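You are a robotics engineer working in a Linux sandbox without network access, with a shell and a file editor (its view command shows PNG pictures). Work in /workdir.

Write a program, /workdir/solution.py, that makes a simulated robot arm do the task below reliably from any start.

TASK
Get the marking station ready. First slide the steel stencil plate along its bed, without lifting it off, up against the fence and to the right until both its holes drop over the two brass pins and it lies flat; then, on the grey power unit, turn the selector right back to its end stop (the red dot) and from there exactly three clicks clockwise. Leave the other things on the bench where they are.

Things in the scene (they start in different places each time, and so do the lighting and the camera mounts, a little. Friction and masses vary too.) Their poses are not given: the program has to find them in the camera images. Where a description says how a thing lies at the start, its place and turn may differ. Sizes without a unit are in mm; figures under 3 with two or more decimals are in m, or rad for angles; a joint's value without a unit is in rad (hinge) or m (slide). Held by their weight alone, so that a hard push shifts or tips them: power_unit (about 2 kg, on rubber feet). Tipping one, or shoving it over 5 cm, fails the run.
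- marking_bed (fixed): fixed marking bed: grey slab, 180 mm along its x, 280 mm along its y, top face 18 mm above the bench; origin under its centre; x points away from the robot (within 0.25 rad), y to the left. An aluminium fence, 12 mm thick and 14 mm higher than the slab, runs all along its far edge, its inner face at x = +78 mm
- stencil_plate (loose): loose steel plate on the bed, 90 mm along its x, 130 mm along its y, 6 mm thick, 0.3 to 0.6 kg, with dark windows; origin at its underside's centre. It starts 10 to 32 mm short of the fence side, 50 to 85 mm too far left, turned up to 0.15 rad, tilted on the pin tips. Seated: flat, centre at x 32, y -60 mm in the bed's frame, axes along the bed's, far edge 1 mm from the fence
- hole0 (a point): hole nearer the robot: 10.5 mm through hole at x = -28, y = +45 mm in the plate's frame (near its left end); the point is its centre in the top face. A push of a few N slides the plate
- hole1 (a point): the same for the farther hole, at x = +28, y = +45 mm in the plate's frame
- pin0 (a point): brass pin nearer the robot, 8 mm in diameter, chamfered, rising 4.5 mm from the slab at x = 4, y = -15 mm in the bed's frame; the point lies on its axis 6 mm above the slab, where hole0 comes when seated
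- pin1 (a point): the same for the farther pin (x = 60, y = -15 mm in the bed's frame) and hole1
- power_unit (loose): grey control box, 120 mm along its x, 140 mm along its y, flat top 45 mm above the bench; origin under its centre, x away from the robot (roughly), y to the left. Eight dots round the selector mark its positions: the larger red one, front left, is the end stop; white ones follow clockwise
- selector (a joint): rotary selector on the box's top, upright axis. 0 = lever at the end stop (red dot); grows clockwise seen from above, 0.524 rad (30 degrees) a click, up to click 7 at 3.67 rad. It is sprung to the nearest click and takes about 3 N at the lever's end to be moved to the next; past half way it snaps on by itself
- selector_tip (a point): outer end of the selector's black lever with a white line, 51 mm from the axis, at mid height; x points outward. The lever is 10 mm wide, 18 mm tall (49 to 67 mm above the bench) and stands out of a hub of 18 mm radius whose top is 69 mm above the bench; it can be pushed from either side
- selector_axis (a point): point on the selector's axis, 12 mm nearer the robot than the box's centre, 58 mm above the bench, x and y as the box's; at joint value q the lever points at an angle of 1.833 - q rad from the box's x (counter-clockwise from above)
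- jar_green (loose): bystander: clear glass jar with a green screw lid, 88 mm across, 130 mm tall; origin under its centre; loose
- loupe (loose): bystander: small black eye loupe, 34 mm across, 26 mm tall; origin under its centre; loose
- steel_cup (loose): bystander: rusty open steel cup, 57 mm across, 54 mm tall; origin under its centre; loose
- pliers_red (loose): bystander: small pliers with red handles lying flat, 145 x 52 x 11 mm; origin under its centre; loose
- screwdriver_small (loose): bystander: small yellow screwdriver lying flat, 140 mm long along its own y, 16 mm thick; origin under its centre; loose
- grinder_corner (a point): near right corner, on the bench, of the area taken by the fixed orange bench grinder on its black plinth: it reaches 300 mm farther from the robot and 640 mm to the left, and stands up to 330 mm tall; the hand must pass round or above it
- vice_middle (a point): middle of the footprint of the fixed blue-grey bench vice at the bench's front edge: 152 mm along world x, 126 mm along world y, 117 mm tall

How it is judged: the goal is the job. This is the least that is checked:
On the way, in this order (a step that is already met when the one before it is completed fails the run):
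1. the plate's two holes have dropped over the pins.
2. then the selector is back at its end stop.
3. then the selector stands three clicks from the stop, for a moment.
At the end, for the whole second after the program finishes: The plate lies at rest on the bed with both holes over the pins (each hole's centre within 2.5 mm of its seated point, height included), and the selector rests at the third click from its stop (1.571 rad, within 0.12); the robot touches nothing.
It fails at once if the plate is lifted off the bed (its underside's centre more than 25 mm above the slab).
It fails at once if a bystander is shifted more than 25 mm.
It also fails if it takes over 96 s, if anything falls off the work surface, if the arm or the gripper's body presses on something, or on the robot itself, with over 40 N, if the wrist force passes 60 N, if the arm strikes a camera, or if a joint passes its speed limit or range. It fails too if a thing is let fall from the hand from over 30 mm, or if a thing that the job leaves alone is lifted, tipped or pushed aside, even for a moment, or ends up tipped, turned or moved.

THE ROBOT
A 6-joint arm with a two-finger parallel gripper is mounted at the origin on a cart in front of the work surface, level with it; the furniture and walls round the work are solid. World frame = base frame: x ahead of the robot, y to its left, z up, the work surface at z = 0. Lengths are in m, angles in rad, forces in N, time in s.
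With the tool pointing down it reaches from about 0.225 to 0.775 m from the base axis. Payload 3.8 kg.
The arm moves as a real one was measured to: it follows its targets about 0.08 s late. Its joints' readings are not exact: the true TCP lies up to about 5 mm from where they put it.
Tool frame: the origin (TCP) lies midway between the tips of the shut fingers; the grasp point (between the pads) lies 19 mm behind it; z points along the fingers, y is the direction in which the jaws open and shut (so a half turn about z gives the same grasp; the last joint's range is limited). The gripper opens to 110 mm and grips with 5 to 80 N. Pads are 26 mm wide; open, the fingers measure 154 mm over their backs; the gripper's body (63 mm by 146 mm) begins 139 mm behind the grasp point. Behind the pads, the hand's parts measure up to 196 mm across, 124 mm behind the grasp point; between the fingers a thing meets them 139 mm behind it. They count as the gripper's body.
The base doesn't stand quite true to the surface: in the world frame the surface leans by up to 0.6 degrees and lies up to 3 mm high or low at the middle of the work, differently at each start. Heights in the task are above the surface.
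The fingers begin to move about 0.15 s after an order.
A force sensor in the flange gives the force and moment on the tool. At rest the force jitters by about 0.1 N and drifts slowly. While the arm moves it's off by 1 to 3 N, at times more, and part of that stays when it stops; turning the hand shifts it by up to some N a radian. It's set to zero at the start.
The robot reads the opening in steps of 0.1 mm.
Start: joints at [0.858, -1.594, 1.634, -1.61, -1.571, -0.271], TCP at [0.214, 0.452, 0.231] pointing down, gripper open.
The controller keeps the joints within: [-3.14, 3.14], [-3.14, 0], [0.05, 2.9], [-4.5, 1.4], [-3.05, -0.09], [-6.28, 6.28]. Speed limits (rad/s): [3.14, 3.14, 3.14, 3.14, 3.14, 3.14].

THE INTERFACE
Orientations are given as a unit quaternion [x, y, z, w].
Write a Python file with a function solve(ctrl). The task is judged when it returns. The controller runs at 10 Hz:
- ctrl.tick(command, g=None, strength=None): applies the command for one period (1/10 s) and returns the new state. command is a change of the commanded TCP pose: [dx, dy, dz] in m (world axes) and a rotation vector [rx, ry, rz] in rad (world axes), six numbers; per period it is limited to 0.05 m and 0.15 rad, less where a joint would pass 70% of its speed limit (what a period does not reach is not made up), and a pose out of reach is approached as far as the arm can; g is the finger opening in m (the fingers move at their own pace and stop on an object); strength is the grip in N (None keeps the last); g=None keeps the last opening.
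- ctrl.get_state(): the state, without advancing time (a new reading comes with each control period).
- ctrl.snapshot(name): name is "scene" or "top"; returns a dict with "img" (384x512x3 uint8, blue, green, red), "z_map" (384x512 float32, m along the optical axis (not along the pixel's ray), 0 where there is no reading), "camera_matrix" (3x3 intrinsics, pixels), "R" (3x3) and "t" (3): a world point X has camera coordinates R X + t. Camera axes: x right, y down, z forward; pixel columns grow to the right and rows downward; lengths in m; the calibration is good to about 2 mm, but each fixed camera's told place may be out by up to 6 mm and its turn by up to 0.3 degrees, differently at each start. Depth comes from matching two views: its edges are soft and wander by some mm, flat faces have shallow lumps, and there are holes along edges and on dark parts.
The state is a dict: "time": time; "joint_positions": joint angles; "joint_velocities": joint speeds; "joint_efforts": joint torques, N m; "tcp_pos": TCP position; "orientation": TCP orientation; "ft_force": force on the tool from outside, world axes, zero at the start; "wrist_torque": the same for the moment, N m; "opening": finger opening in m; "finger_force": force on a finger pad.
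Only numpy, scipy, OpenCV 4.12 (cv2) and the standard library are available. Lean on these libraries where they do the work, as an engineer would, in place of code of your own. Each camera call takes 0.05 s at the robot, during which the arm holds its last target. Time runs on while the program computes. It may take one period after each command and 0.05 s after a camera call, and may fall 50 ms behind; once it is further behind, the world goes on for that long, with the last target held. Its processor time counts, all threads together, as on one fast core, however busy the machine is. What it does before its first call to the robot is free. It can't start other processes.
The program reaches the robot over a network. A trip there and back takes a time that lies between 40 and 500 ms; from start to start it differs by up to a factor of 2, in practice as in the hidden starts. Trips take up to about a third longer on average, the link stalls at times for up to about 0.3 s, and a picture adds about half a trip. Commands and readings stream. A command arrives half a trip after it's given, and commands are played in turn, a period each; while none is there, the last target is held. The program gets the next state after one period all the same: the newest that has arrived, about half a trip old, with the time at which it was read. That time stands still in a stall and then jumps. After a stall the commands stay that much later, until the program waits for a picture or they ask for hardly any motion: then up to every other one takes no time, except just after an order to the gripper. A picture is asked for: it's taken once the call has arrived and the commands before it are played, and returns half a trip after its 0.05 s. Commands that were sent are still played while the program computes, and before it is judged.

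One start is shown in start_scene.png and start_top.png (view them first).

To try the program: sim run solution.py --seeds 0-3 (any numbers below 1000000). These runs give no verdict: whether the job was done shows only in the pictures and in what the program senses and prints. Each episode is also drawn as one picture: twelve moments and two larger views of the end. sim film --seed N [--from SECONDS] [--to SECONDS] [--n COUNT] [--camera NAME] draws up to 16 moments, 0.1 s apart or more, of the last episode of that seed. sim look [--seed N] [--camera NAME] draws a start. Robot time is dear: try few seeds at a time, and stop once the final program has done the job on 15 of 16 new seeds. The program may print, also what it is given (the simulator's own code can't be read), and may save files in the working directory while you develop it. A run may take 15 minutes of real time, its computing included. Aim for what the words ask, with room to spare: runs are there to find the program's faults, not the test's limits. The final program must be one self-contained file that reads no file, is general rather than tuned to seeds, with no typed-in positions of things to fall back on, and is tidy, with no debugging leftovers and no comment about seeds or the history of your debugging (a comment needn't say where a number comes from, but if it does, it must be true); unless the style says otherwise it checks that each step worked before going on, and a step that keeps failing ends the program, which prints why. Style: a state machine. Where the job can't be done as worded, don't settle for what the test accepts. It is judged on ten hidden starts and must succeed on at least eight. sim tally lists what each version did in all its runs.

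View /workdir/start_scene.png

View /workdir/start_top.png

```bash
cd /workdir; ls -la; sim --help; sim run --help; sim film --help; sim look --help; nproc; python3 -c "import matplotlib; print(1)"
```

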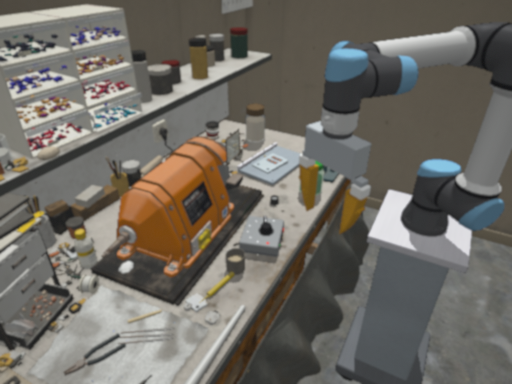

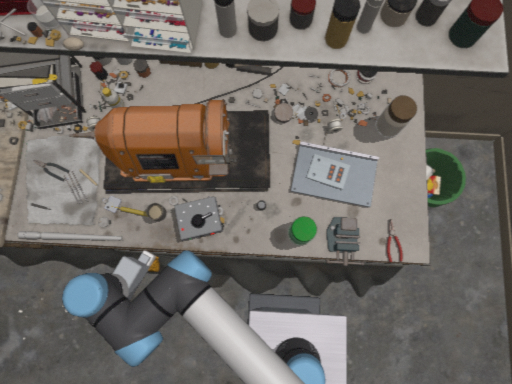

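```text
total 568
drwxr-xr-x  3 agent agent   4096 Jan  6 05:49 .
drwxr-xr-x 23 root  root    4096 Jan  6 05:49 ..
drwxr-xr-x  2 agent agent   4096 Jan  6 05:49 pics
-rw-r--r--  1 agent agent 258237 Jan  1  1970 start_scene.png
-rw-r--r--  1 agent agent 303429 Jan  1  1970 start_top.png
usage: sim [-h] {run,look,film,tally} ...

positional arguments:
  {run,look,film,tally}

options:
  -h, --help            show this help message and exit
usage: sim run [-h] [--seeds SEEDS] [--film] program

positional arguments:
  program

options:
  -h, --help     show this help message and exit
  --seeds SEEDS
  --film
usage: sim film [-h] [--seed SEED] [--from START] [--to STOP] [--n N]
                [--camera CAMERA]

options:
  -h, --help       show this help message and exit
  --seed SEED
  --from START
  --to STOP
  --n N
  --camera CAMERA
usage: sim look [-h] [--seed SEED] [--camera CAMERA]

options:
  -h, --help       show this help message and exit
  --seed SEED
  --camera CAMERA
4
Traceback (most recent call last):
  File "<string>", line 1, in <module>
    import matplotlib; print(1)
    ^^^^^^^^^^^^^^^^^
ModuleNotFoundError: No module named 'matplotlib'
```

```bash
cd /workdir; mkdir -p data; cat > grab.py <<'E'
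import pickle, time, os, numpy as np
def solve(ctrl):
    s=ctrl.get_state(); print(s)
    d={'state':s,'top':[],'scene':[]}
    for i in range(3):
        for n in ('top','scene'):
            d[n].append(ctrl.snapshot(n)); print(n, ctrl.get_state()['time'])
    k=len(os.listdir('/workdir/data'))
    pickle.dump(d,open('/workdir/data/g%d.pkl'%k,'wb'))
    for n in('top','scene'): print({k:v for k,v in d[n][0].items() if k not in('img','z_map')})
E
sim run grab.py --seeds 0-5; ls data pics; sim look --seed 1
```

```text
seed 0: ran (2.5 s)
  peaks (forces smoothed over 0.04 s; joint_speed as a share of its limit): {'wrist_N': 0.04, 'joint_speed': 0.0}
  printed:
    {'time': 0.0, 'joint_positions': array([ 0.857688, -1.594308,  1.633812, -1.610292, -1.5708  , -0.27132 ]), 'joint_velocities': array([ 0.00056349, -0.00014932, -0.00122082, -0.00099649, -0.00057397,
           -0.00021041]), 'joint_efforts': array([-1.39362204e-02, -2.36318081e+01, -2.45526940e+01, -2.82117753e+00,
           -1.92009376e-02,  6.57472889e-03]), 'tcp_pos': array([0.2137746 , 0.45198537, 0.23110016]), 'orientation': array([-5.34996834e-01,  8.44854063e-01, -2.96146149e-06, -3.45495776e-06]), 'ft_force': array([0., 0., 0.]), 'wrist_torque': array([-7.46959113e-05, -1.05099534e-03,  6.35758009e-04]), 'finger_force': 0.0, 'opening': 0.11055000000000001}
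    top 0.1417
    scene 0.3583
    top 0.5667
    scene 0.775
    top 0.95
    scene 1.1333
    {'camera_matrix': array([[392.98896303,   0.        , 260.8703679 ],
           [  0.        , 392.98896303, 186.43673179],
           [  0.        ,   0.        ,   1.        ]]), 'R': array([[-0.00420873, -0.99998119, -0.00446113],
           [-0.97689157,  0.0050648 , -0.21367547],
           [ 0.21369405,  0.00345874, -0.97689451]]), 't': array([0.15929735, 0.55976915, 1.26151684])}
    {'camera_matrix': array([[379.59658929,   0.        , 257.7661768 ],
           [  0.        , 379.59658929, 186.75976657],
           [  0.        ,   0.        ,   1.        ]]), 'R': array([[-0.90627914, -0.42203575, -0.02332287],
           [-0.20787482,  0.49307545, -0.84478676],
           [ 0.36803015, -0.76076437, -0.53459459]]), 't': array([0.52962445, 0.0991205 , 1.31345651])}
seed 1: ran (2.44 s)
  peaks (forces smoothed over 0.04 s; joint_speed as a share of its limit): {'wrist_N': 0.03, 'joint_speed': 0.0}
  printed:
    {'time': 0.0, 'joint_positions': array([ 0.8577  , -1.594296,  1.6338  , -1.610304, -1.5708  , -0.271296]), 'joint_velocities': array([-1.82943256e-05,  4.33429843e-04, -9.85492451e-04, -5.20862448e-04,
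            1.57628870e-03,  6.37737093e-04]), 'joint_efforts': array([-2.24748883e-01, -2.32265946e+01, -2.45796386e+01, -2.84514839e+00,
           -6.48133889e-03,  1.52897050e-02]), 'tcp_pos': array([0.21377519, 0.45199488, 0.23110148]), 'orientation': array([-5.34991765e-01,  8.44857273e-01, -1.22740937e-06,  2.28903563e-06]), 'ft_force': array([0., 0., 0.]), 'wrist_torque': array([0.01218163, 0.00812062, 0.00459017]), 'finger_force': 0.0, 'opening': 0.11055000000000001}
    top 0.1417
    scene 0.325
    top 0.5333
    scene 0.7167
    top 0.925
    scene 1.1
    {'camera_matrix': array([[392.98896303,   0.        , 260.8703679 ],
           [  0.        , 392.98896303, 186.43673179],
           [  0.        ,   0.        ,   1.        ]]), 'R': array([[-0.01894476, -0.99981306,  0.0038665 ],
           [-0.98315935,  0.01792587, -0.18186904],
           [ 0.18176573, -0.00724685, -0.98331516]]), 't': array([0.14990118, 0.52613485, 1.2736071 ])}
    {'camera_matrix': array([[379.59658929,   0.        , 257.7661768 ],
           [  0.        , 379.59658929, 186.75976657],
           [  0.        ,   0.        ,   1.        ]]), 'R': array([[-0.88919137, -0.45752216,  0.00348983],
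           [-0.24802381,  0.47559512, -0.8439748 ],
           [ 0.38447743, -0.75132068, -0.53637147]]), 't': array([0.58033163, 0.11226731, 1.3110289 ])}
seed 2: ran (2.47 s)
  peaks (forces smoothed over 0.04 s; joint_speed as a share of its limit): {'wrist_N': 0.03, 'joint_speed': 0.0}
  printed:
    {'time': 0.0, 'joint_positions': array([ 0.857712, -1.594296,  1.633812, -1.610304, -1.570812, -0.271284]), 'joint_velocities': array([-0.00030831, -0.00049442,  0.00143377, -0.00022019,  0.00081717,
           -0.00128141]), 'joint_efforts': array([ 3.48809888e-02, -2.37655246e+01, -2.45449387e+01, -2.81547263e+00,
           -1.66477601e-02, -1.17789448e-02]), 'tcp_pos': array([0.21377006, 0.45199153, 0.23109558]), 'orientation': array([-5.34991765e-01,  8.44857273e-01, -8.70548440e-06, -1.72068568e-06]), 'ft_force': array([0., 0., 0.]), 'wrist_torque': array([-0.000187  ,  0.00176973,  0.00133454]), 'finger_force': 0.0, 'opening': 0.11055000000000001}
    top 0.2333
    scene 0.3917
    top 0.5917
    scene 0.775
    top 0.9417
    scene 1.125
    {'camera_matrix': array([[392.98896303,   0.        , 260.8703679 ],
           [  0.        , 392.98896303, 186.43673179],
           [  0.        ,   0.        ,   1.        ]]), 'R': array([[-0.02453559, -0.99958734, -0.01493864],
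           [-0.9772933 ,  0.02712898, -0.21014716],
           [ 0.21046571,  0.00944335, -0.97755563]]), 't': array([0.1587486 , 0.54037244, 1.28607551])}
    {'camera_matrix': array([[379.59658929,   0.        , 257.7661768 ],
           [  0.        , 379.59658929, 186.75976657],
           [  0.        ,   0.        ,   1.        ]]), 'R': array([[-0.89254641, -0.45094929, -0.00237678],
           [-0.24188051,  0.48317963, -0.84144594],
           [ 0.38059786, -0.75045465, -0.54033608]]), 't': array([0.54043147, 0.1126378 , 1.31009071])}
seed 3: ran (2.11 s)
  peaks (forces smoothed over 0.04 s; joint_speed as a share of its limit): {'wrist_N': 0.04, 'joint_speed': 0.0}
  printed:
    {'time': 0.0, 'joint_positions': array([ 0.8577  , -1.594296,  1.6338  , -1.610304, -1.570788, -0.271296]), 'joint_velocities': array([-0.00040295,  0.00075773,  0.00025421,  0.00067191, -0.00017445,
           -0.00050851]), 'joint_efforts': array([ 2.71105694e-01, -2.38895612e+01, -2.45421350e+01, -2.79139250e+00,
            1.47354070e-02, -2.39470487e-03]), 'tcp_pos': array([0.21377209, 0.45199756, 0.23110148]), 'orientation': array([-5.34991765e-01,  8.44857273e-01,  4.51653070e-06,  5.54921321e-07]), 'ft_force': array([0., 0., 0.]), 'wrist_torque': array([-0.00958992,  0.00150205,  0.00731064]), 'finger_force': 0.0, 'opening': 0.11055000000000001}
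    top 0.1083
    scene 0.2417
    top 0.375
    scene 0.5167
    top 0.65
    scene 0.7833
    {'camera_matrix': array([[392.98896303,   0.        , 260.8703679 ],
           [  0.        , 392.98896303, 186.43673179],
           [  0.        ,   0.        ,   1.        ]]), 'R': array([[-0.01219537, -0.99989133, -0.00828309],
           [-0.97838269,  0.01364245, -0.2063521 ],
           [ 0.20644268,  0.00558749, -0.97844274]]), 't': array([0.15156967, 0.53929678, 1.27911396])}
    {'camera_matrix': array([[379.59658929,   0.        , 257.7661768 ],
           [  0.        , 379.59658929, 186.75976657],
           [  0.        ,   0.        ,   1.        ]]), 'R': array([[-0.88723027, -0.46123853,  0.00902562],
           [-0.25077264,  0.46577571, -0.84862599],
           [ 0.38721509, -0.75519005, -0.52891631]]), 't': array([0.55289308, 0.12764274, 1.3133316 ])}
seed 4: ran (2.13 s)
  peaks (forces smoothed over 0.04 s; joint_speed as a share of its limit): {'wrist_N': 0.05, 'joint_speed': 0.0}
  printed:
    {'time': 0.0, 'joint_positions': array([ 0.8577  , -1.594296,  1.6338  , -1.610292, -1.5708  , -0.271296]), 'joint_velocities': array([ 1.44257406e-05,  4.56914169e-04, -1.56194372e-04, -3.24889379e-04,
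           -1.58570256e-04,  1.50435276e-04]), 'joint_efforts': array([-1.58802019e-01, -2.32827875e+01, -2.45894619e+01, -2.83927850e+00,
           -3.12595875e-02, -8.93873046e-03]), 'tcp_pos': array([0.21377251, 0.45199179, 0.23110028]), 'orientation': array([-5.34991765e-01,  8.44857273e-01, -2.96152368e-06, -3.45490445e-06]), 'ft_force': array([0., 0., 0.]), 'wrist_torque': array([ 0.00170118, -0.00318177,  0.01488912]), 'finger_force': 0.0, 'opening': 0.11055000000000001}
    top 0.1
    scene 0.2333
    top 0.3833
    scene 0.5167
    top 0.6417
    scene 0.7917
    {'camera_matrix': array([[392.98896303,   0.        , 260.8703679 ],
           [  0.        , 392.98896303, 186.43673179],
           [  0.        ,   0.        ,   1.        ]]), 'R': array([[-0.07134036, -0.99744385, -0.00403904],
           [-0.97515621,  0.07059652, -0.20996786],
           [ 0.2097163 , -0.01104049, -0.97769994]]), 't': array([0.17508237, 0.55258108, 1.25784742])}
    {'camera_matrix': array([[379.59658929,   0.        , 257.7661768 ],
           [  0.        , 379.59658929, 186.75976657],
           [  0.        ,   0.        ,   1.        ]]), 'R': array([[-0.89250299, -0.45084487,  0.01331562],
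           [-0.25320888,  0.47639034, -0.84198427],
           [ 0.37326086, -0.75484511, -0.53933773]]), 't': array([0.56065717, 0.1247452 , 1.3361539 ])}
seed 5: ran (2.64 s)
  peaks (forces smoothed over 0.04 s; joint_speed as a share of its limit): {'wrist_N': 0.02, 'joint_speed': 0.0}
  printed:
    {'time': 0.0, 'joint_positions': array([ 0.8577  , -1.594308,  1.6338  , -1.610316, -1.5708  , -0.271308]), 'joint_velocities': array([ 0.00055454,  0.00153999, -0.00092378, -0.00093917,  0.00015104,
           -0.00023668]), 'joint_efforts': array([-2.42150566e-02, -2.38071851e+01, -2.45654452e+01, -2.80110552e+00,
           -4.20170367e-02,  7.62735057e-03]), 'tcp_pos': array([0.21377733, 0.45199736, 0.23110846]), 'orientation': array([-5.34996834e-01,  8.44854063e-01,  2.24073658e-06,  1.37769292e-05]), 'ft_force': array([0., 0., 0.]), 'wrist_torque': array([-0.01432915, -0.00503972, -0.00122248]), 'finger_force': 0.0, 'opening': 0.11055000000000001}
    top 0.1167
    scene 0.5
    top 0.6833
    scene 0.8833
    top 1.0833
    scene 1.2917
    {'camera_matrix': array([[392.98896303,   0.        , 260.8703679 ],
           [  0.        , 392.98896303, 186.43673179],
           [  0.        ,   0.        ,   1.        ]]), 'R': array([[-0.03612611, -0.99927235, -0.01223422],
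           [-0.97472416,  0.03793417, -0.22016768],
           [ 0.22047157,  0.00397119, -0.97538532]]), 't': array([0.16140443, 0.54465584, 1.28083305])}
    {'camera_matrix': array([[379.59658929,   0.        , 257.7661768 ],
           [  0.        , 379.59658929, 186.75976657],
           [  0.        ,   0.        ,   1.        ]]), 'R': array([[-0.88922912, -0.45724439, -0.0141114 ],
           [-0.22605747,  0.46602616, -0.85540496],
           [ 0.3977054 , -0.75746101, -0.51776754]]), 't': array([0.58101738, 0.13038246, 1.31257895])}
6 run
data:
g0.pkl
g1.pkl
g2.pkl
g3.pkl
g4.pkl
g5.pkl

pics:
picture: /workdir/pics/look_1.png
```

```bash
cd /workdir; cat > v.py <<'E'
import pickle,numpy as np,cv2
def ortho(s,z,x0,x1,y0,y1,res=0.001,img=None):
    xs=np.arange(x1,x0,-res); ys=np.arange(y1,y0,-res)
    X,Y=np.meshgrid(xs,ys,indexing='ij')
    P=np.stack([X,Y,np.full_like(X,z)],-1)@s['R'].T+s['t']
    uv=P@s['camera_matrix'].T; uv=(uv[...,:2]/uv[...,2:]).astype(np.float32)
    return cv2.remap(s['img'] if img is None else img,uv[...,0],uv[...,1],cv2.INTER_CUBIC)
def cloud(s):
    K=s['camera_matrix'];z=s['z_map'];v,u=np.mgrid[:384,:512]
    P=np.stack([(u-K[0,2])/K[0,0]*z,(v-K[1,2])/K[1,1]*z,z],-1)
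    return (P-s['t'])@s['R']
if __name__=='__main__':
    rows=[]
    for k in range(6):
        d=pickle.load(open(f'data/g{k}.pkl','rb'));s=d['top'][0]
        a=ortho(s,0.03,0.3,0.85,-0.4,0.5)
        h=cloud(s)[...,2];h=cv2.applyColorMap(np.clip((h+0.01)/0.09*255,0,255).astype(np.uint8),cv2.COLORMAP_TURBO);h[s['z_map']==0]=0
        b=ortho(s,0.03,0.3,0.85,-0.4,0.5,img=h)
        rows.append(np.hstack([a,b]))
    cv2.imwrite('pics/a.png',np.vstack(rows[:3]));cv2.imwrite('pics/b.png',np.vstack(rows[3:]))
E
python3 v.py
```

View /workdir/pics/a.png

View /workdir/pics/b.png

View /workdir/pics/look_1.png

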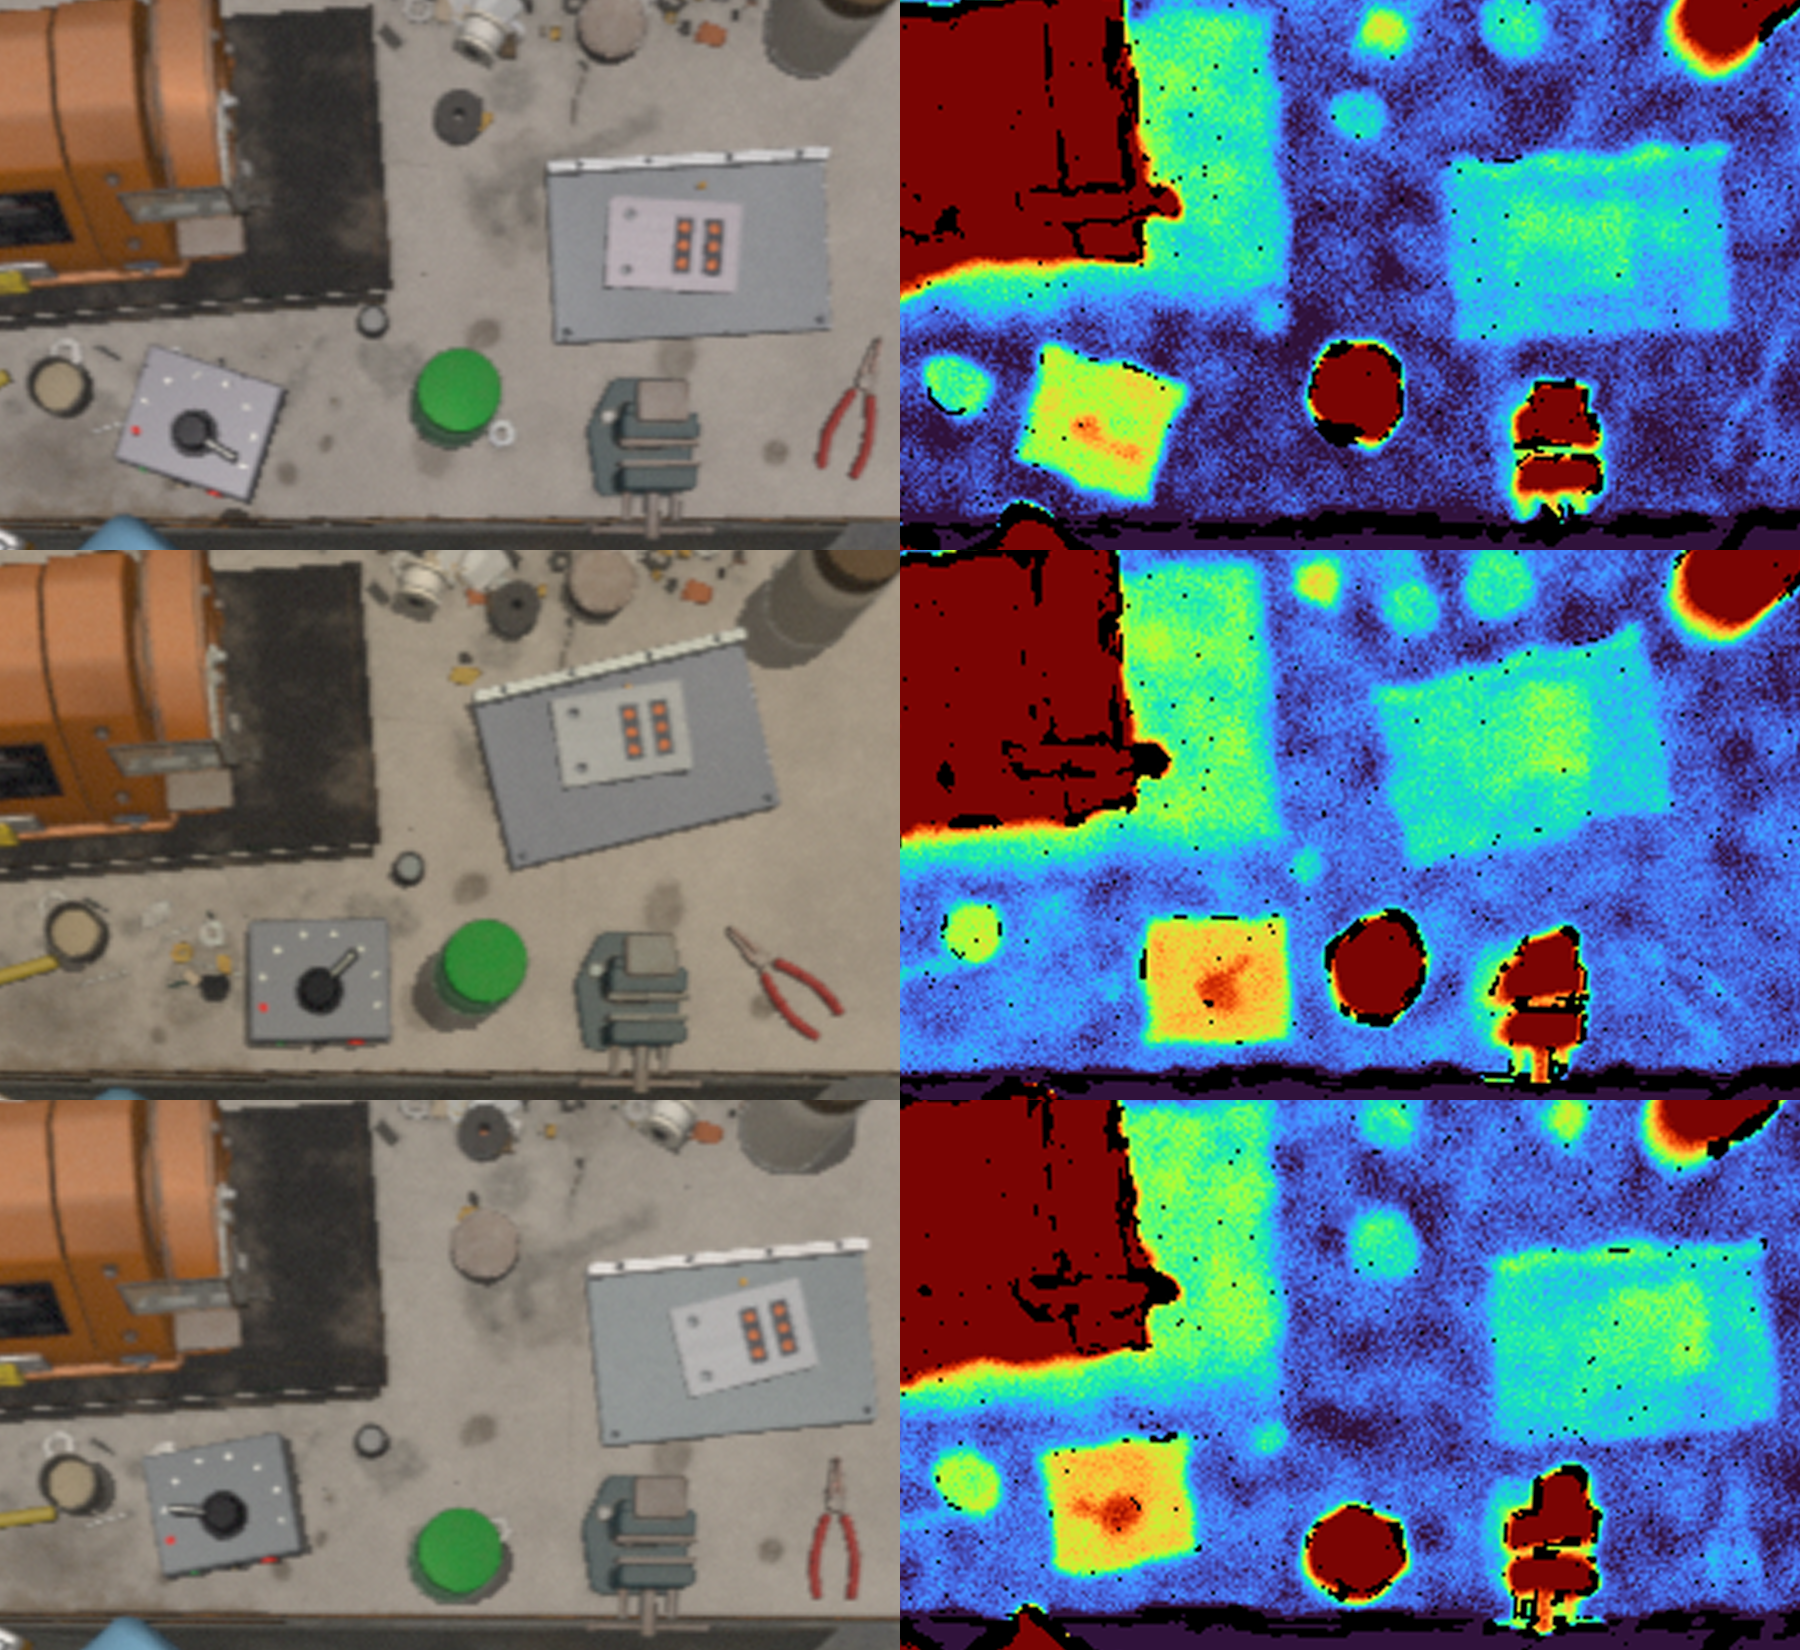

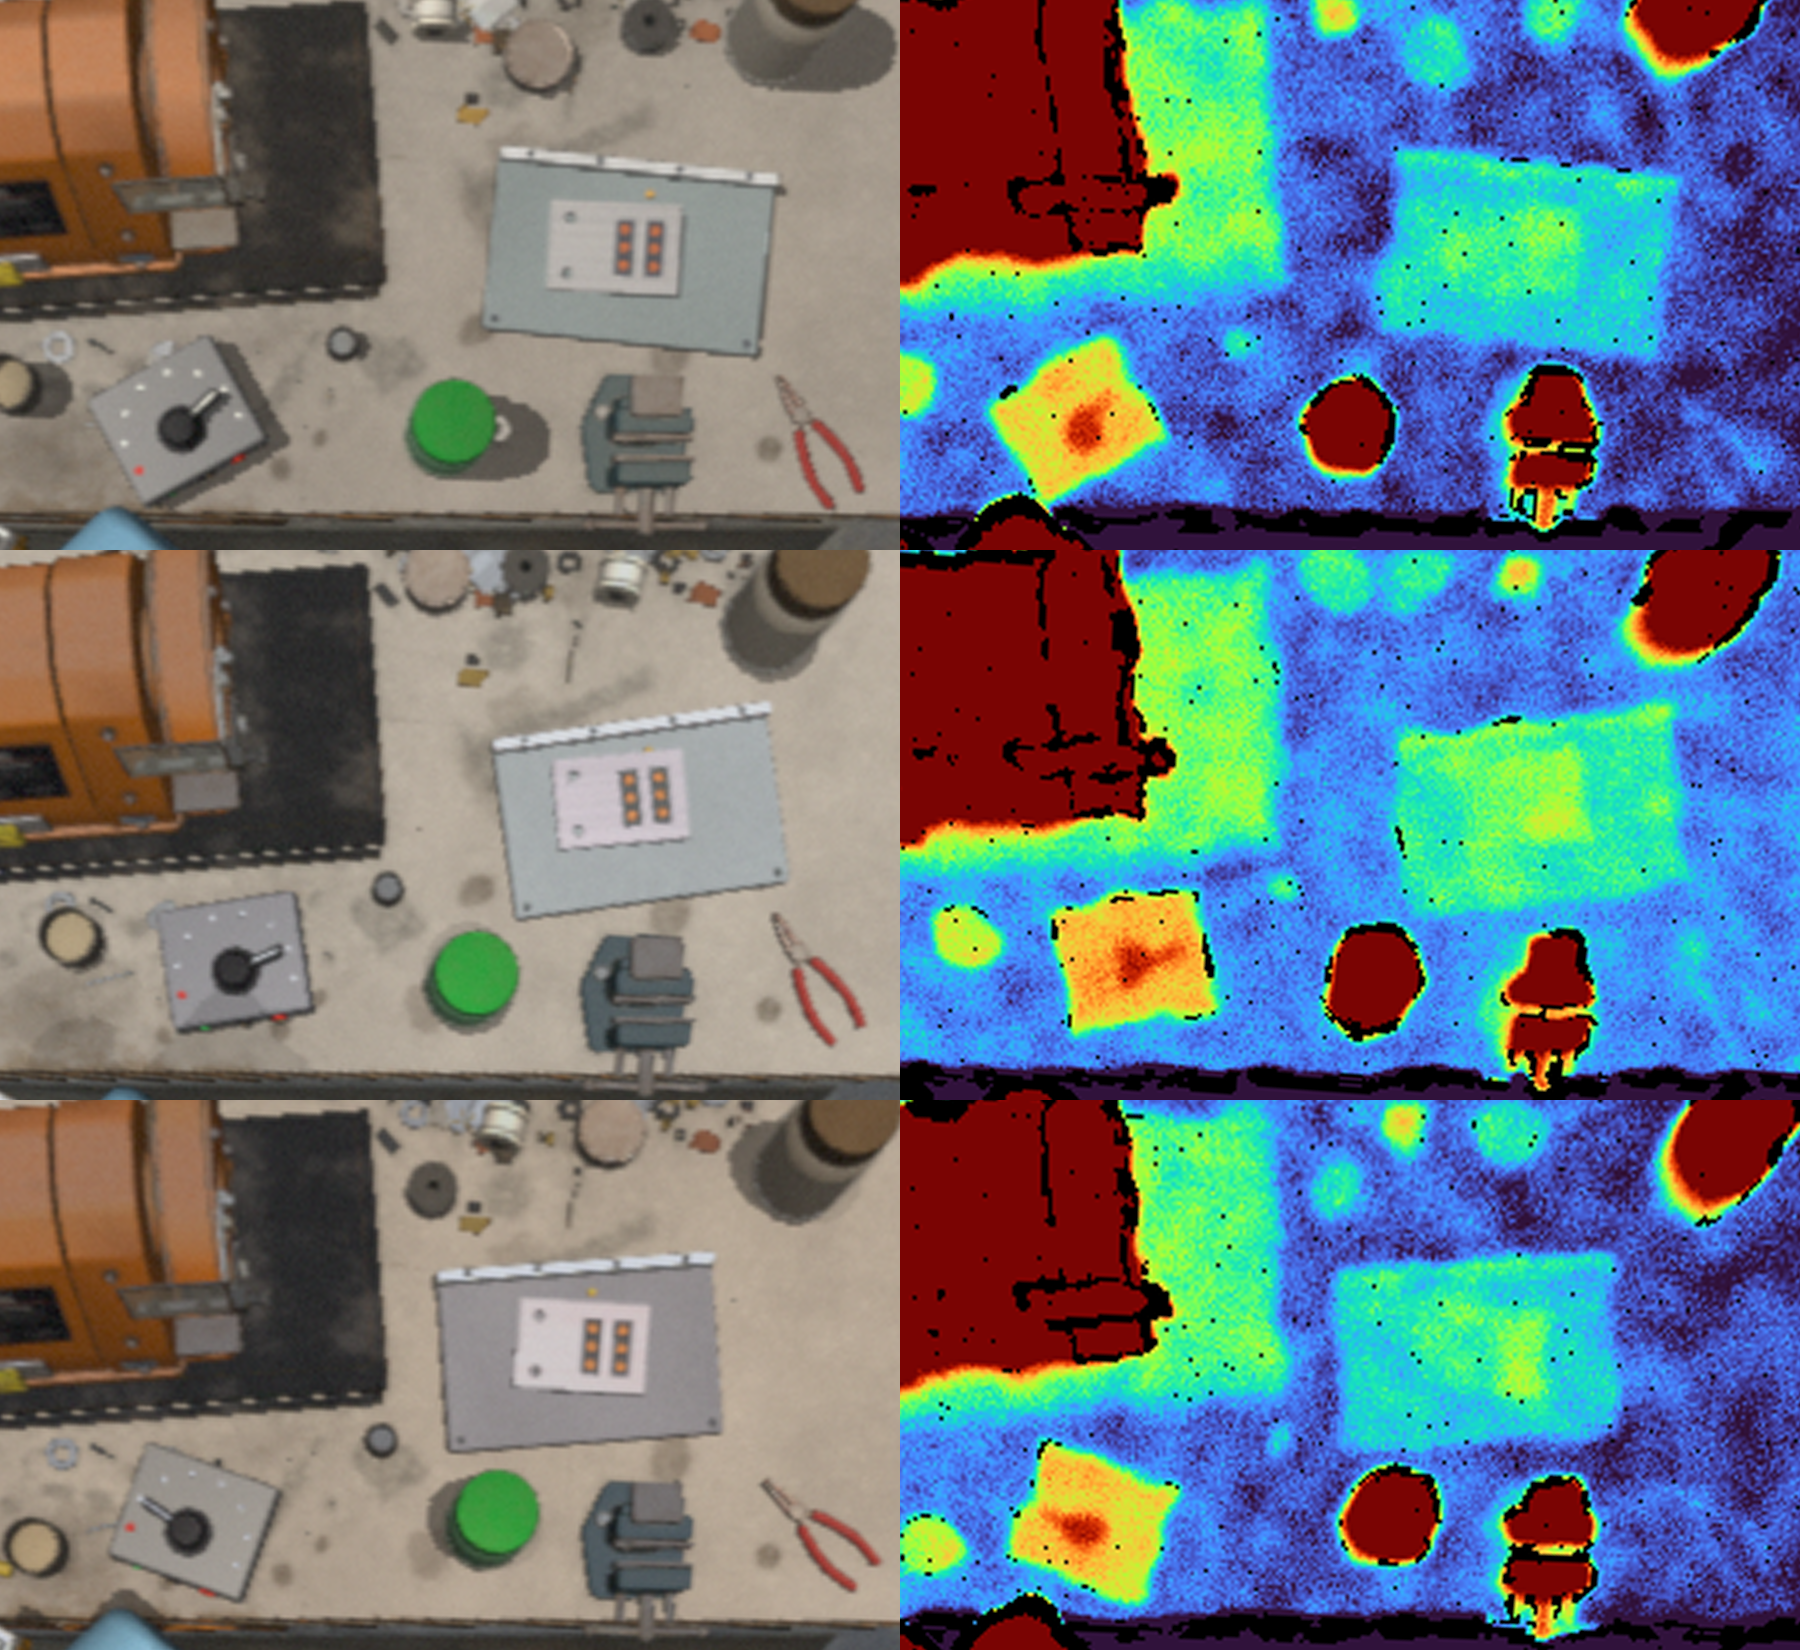

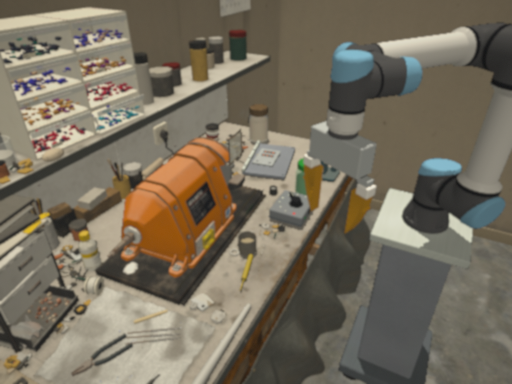

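```bash
cd /workdir; cat > v2.py <<'E'
from v import *
ims=[]
C={0:((.605,-.17),(.425,.30)),2:((.61,-.34),(.445,.275)),4:((.60,-.12),(.44,.265))}
for k,(b,u) in C.items():
    d=pickle.load(open(f'data/g{k}.pkl','rb'));s=d['top'][0]
    im=np.mean([t['img'] for t in d['top']],0).astype(np.uint8)
    print(-s['R'].T@s['t'], -d['scene'][0]['R'].T@d['scene'][0]['t'], np.std(d['top'][0]['img'].astype(float)-d['top'][1]['img']), np.median(abs(d['top'][0]['z_map']-d['top'][1]['z_map'])))
    if k==2:b=(.61,-.23)
    a=ortho(s,.025,b[0]-.12,b[0]+.12,b[1]-.17,b[1]+.17,.0005);c=ortho(s,.045,u[0]-.12,u[0]+.12,u[1]-.11,u[1]+.11,.0005)
    f=cv2.resize(d['scene'][0]['img'][120:240,290:390],(400,480),interpolation=cv2.INTER_CUBIC)
    ims.append(np.hstack([a[:480,:680],c[:480,:440],f]))
cv2.imwrite('pics/a.png',np.vstack(ims))
E
python3 v2.py; sim look --seed 1 --camera foo
```

View /workdir/pics/a.png

```text
[0.26542337 0.13704882 1.36408026] [0.01401098 1.18737766 0.79797324] 1.981048522145987 0.003905356
[0.27792556 0.15209597 1.35268847] [0.01720065 1.17387749 0.7982548 ] 1.9584623287477654 0.0037542582
[0.28755221 0.14951177 1.34652879] [0.03324084 1.20193124 0.81820621] 2.0215343203657863 0.0037214756
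refused: cameras: scene, top
```

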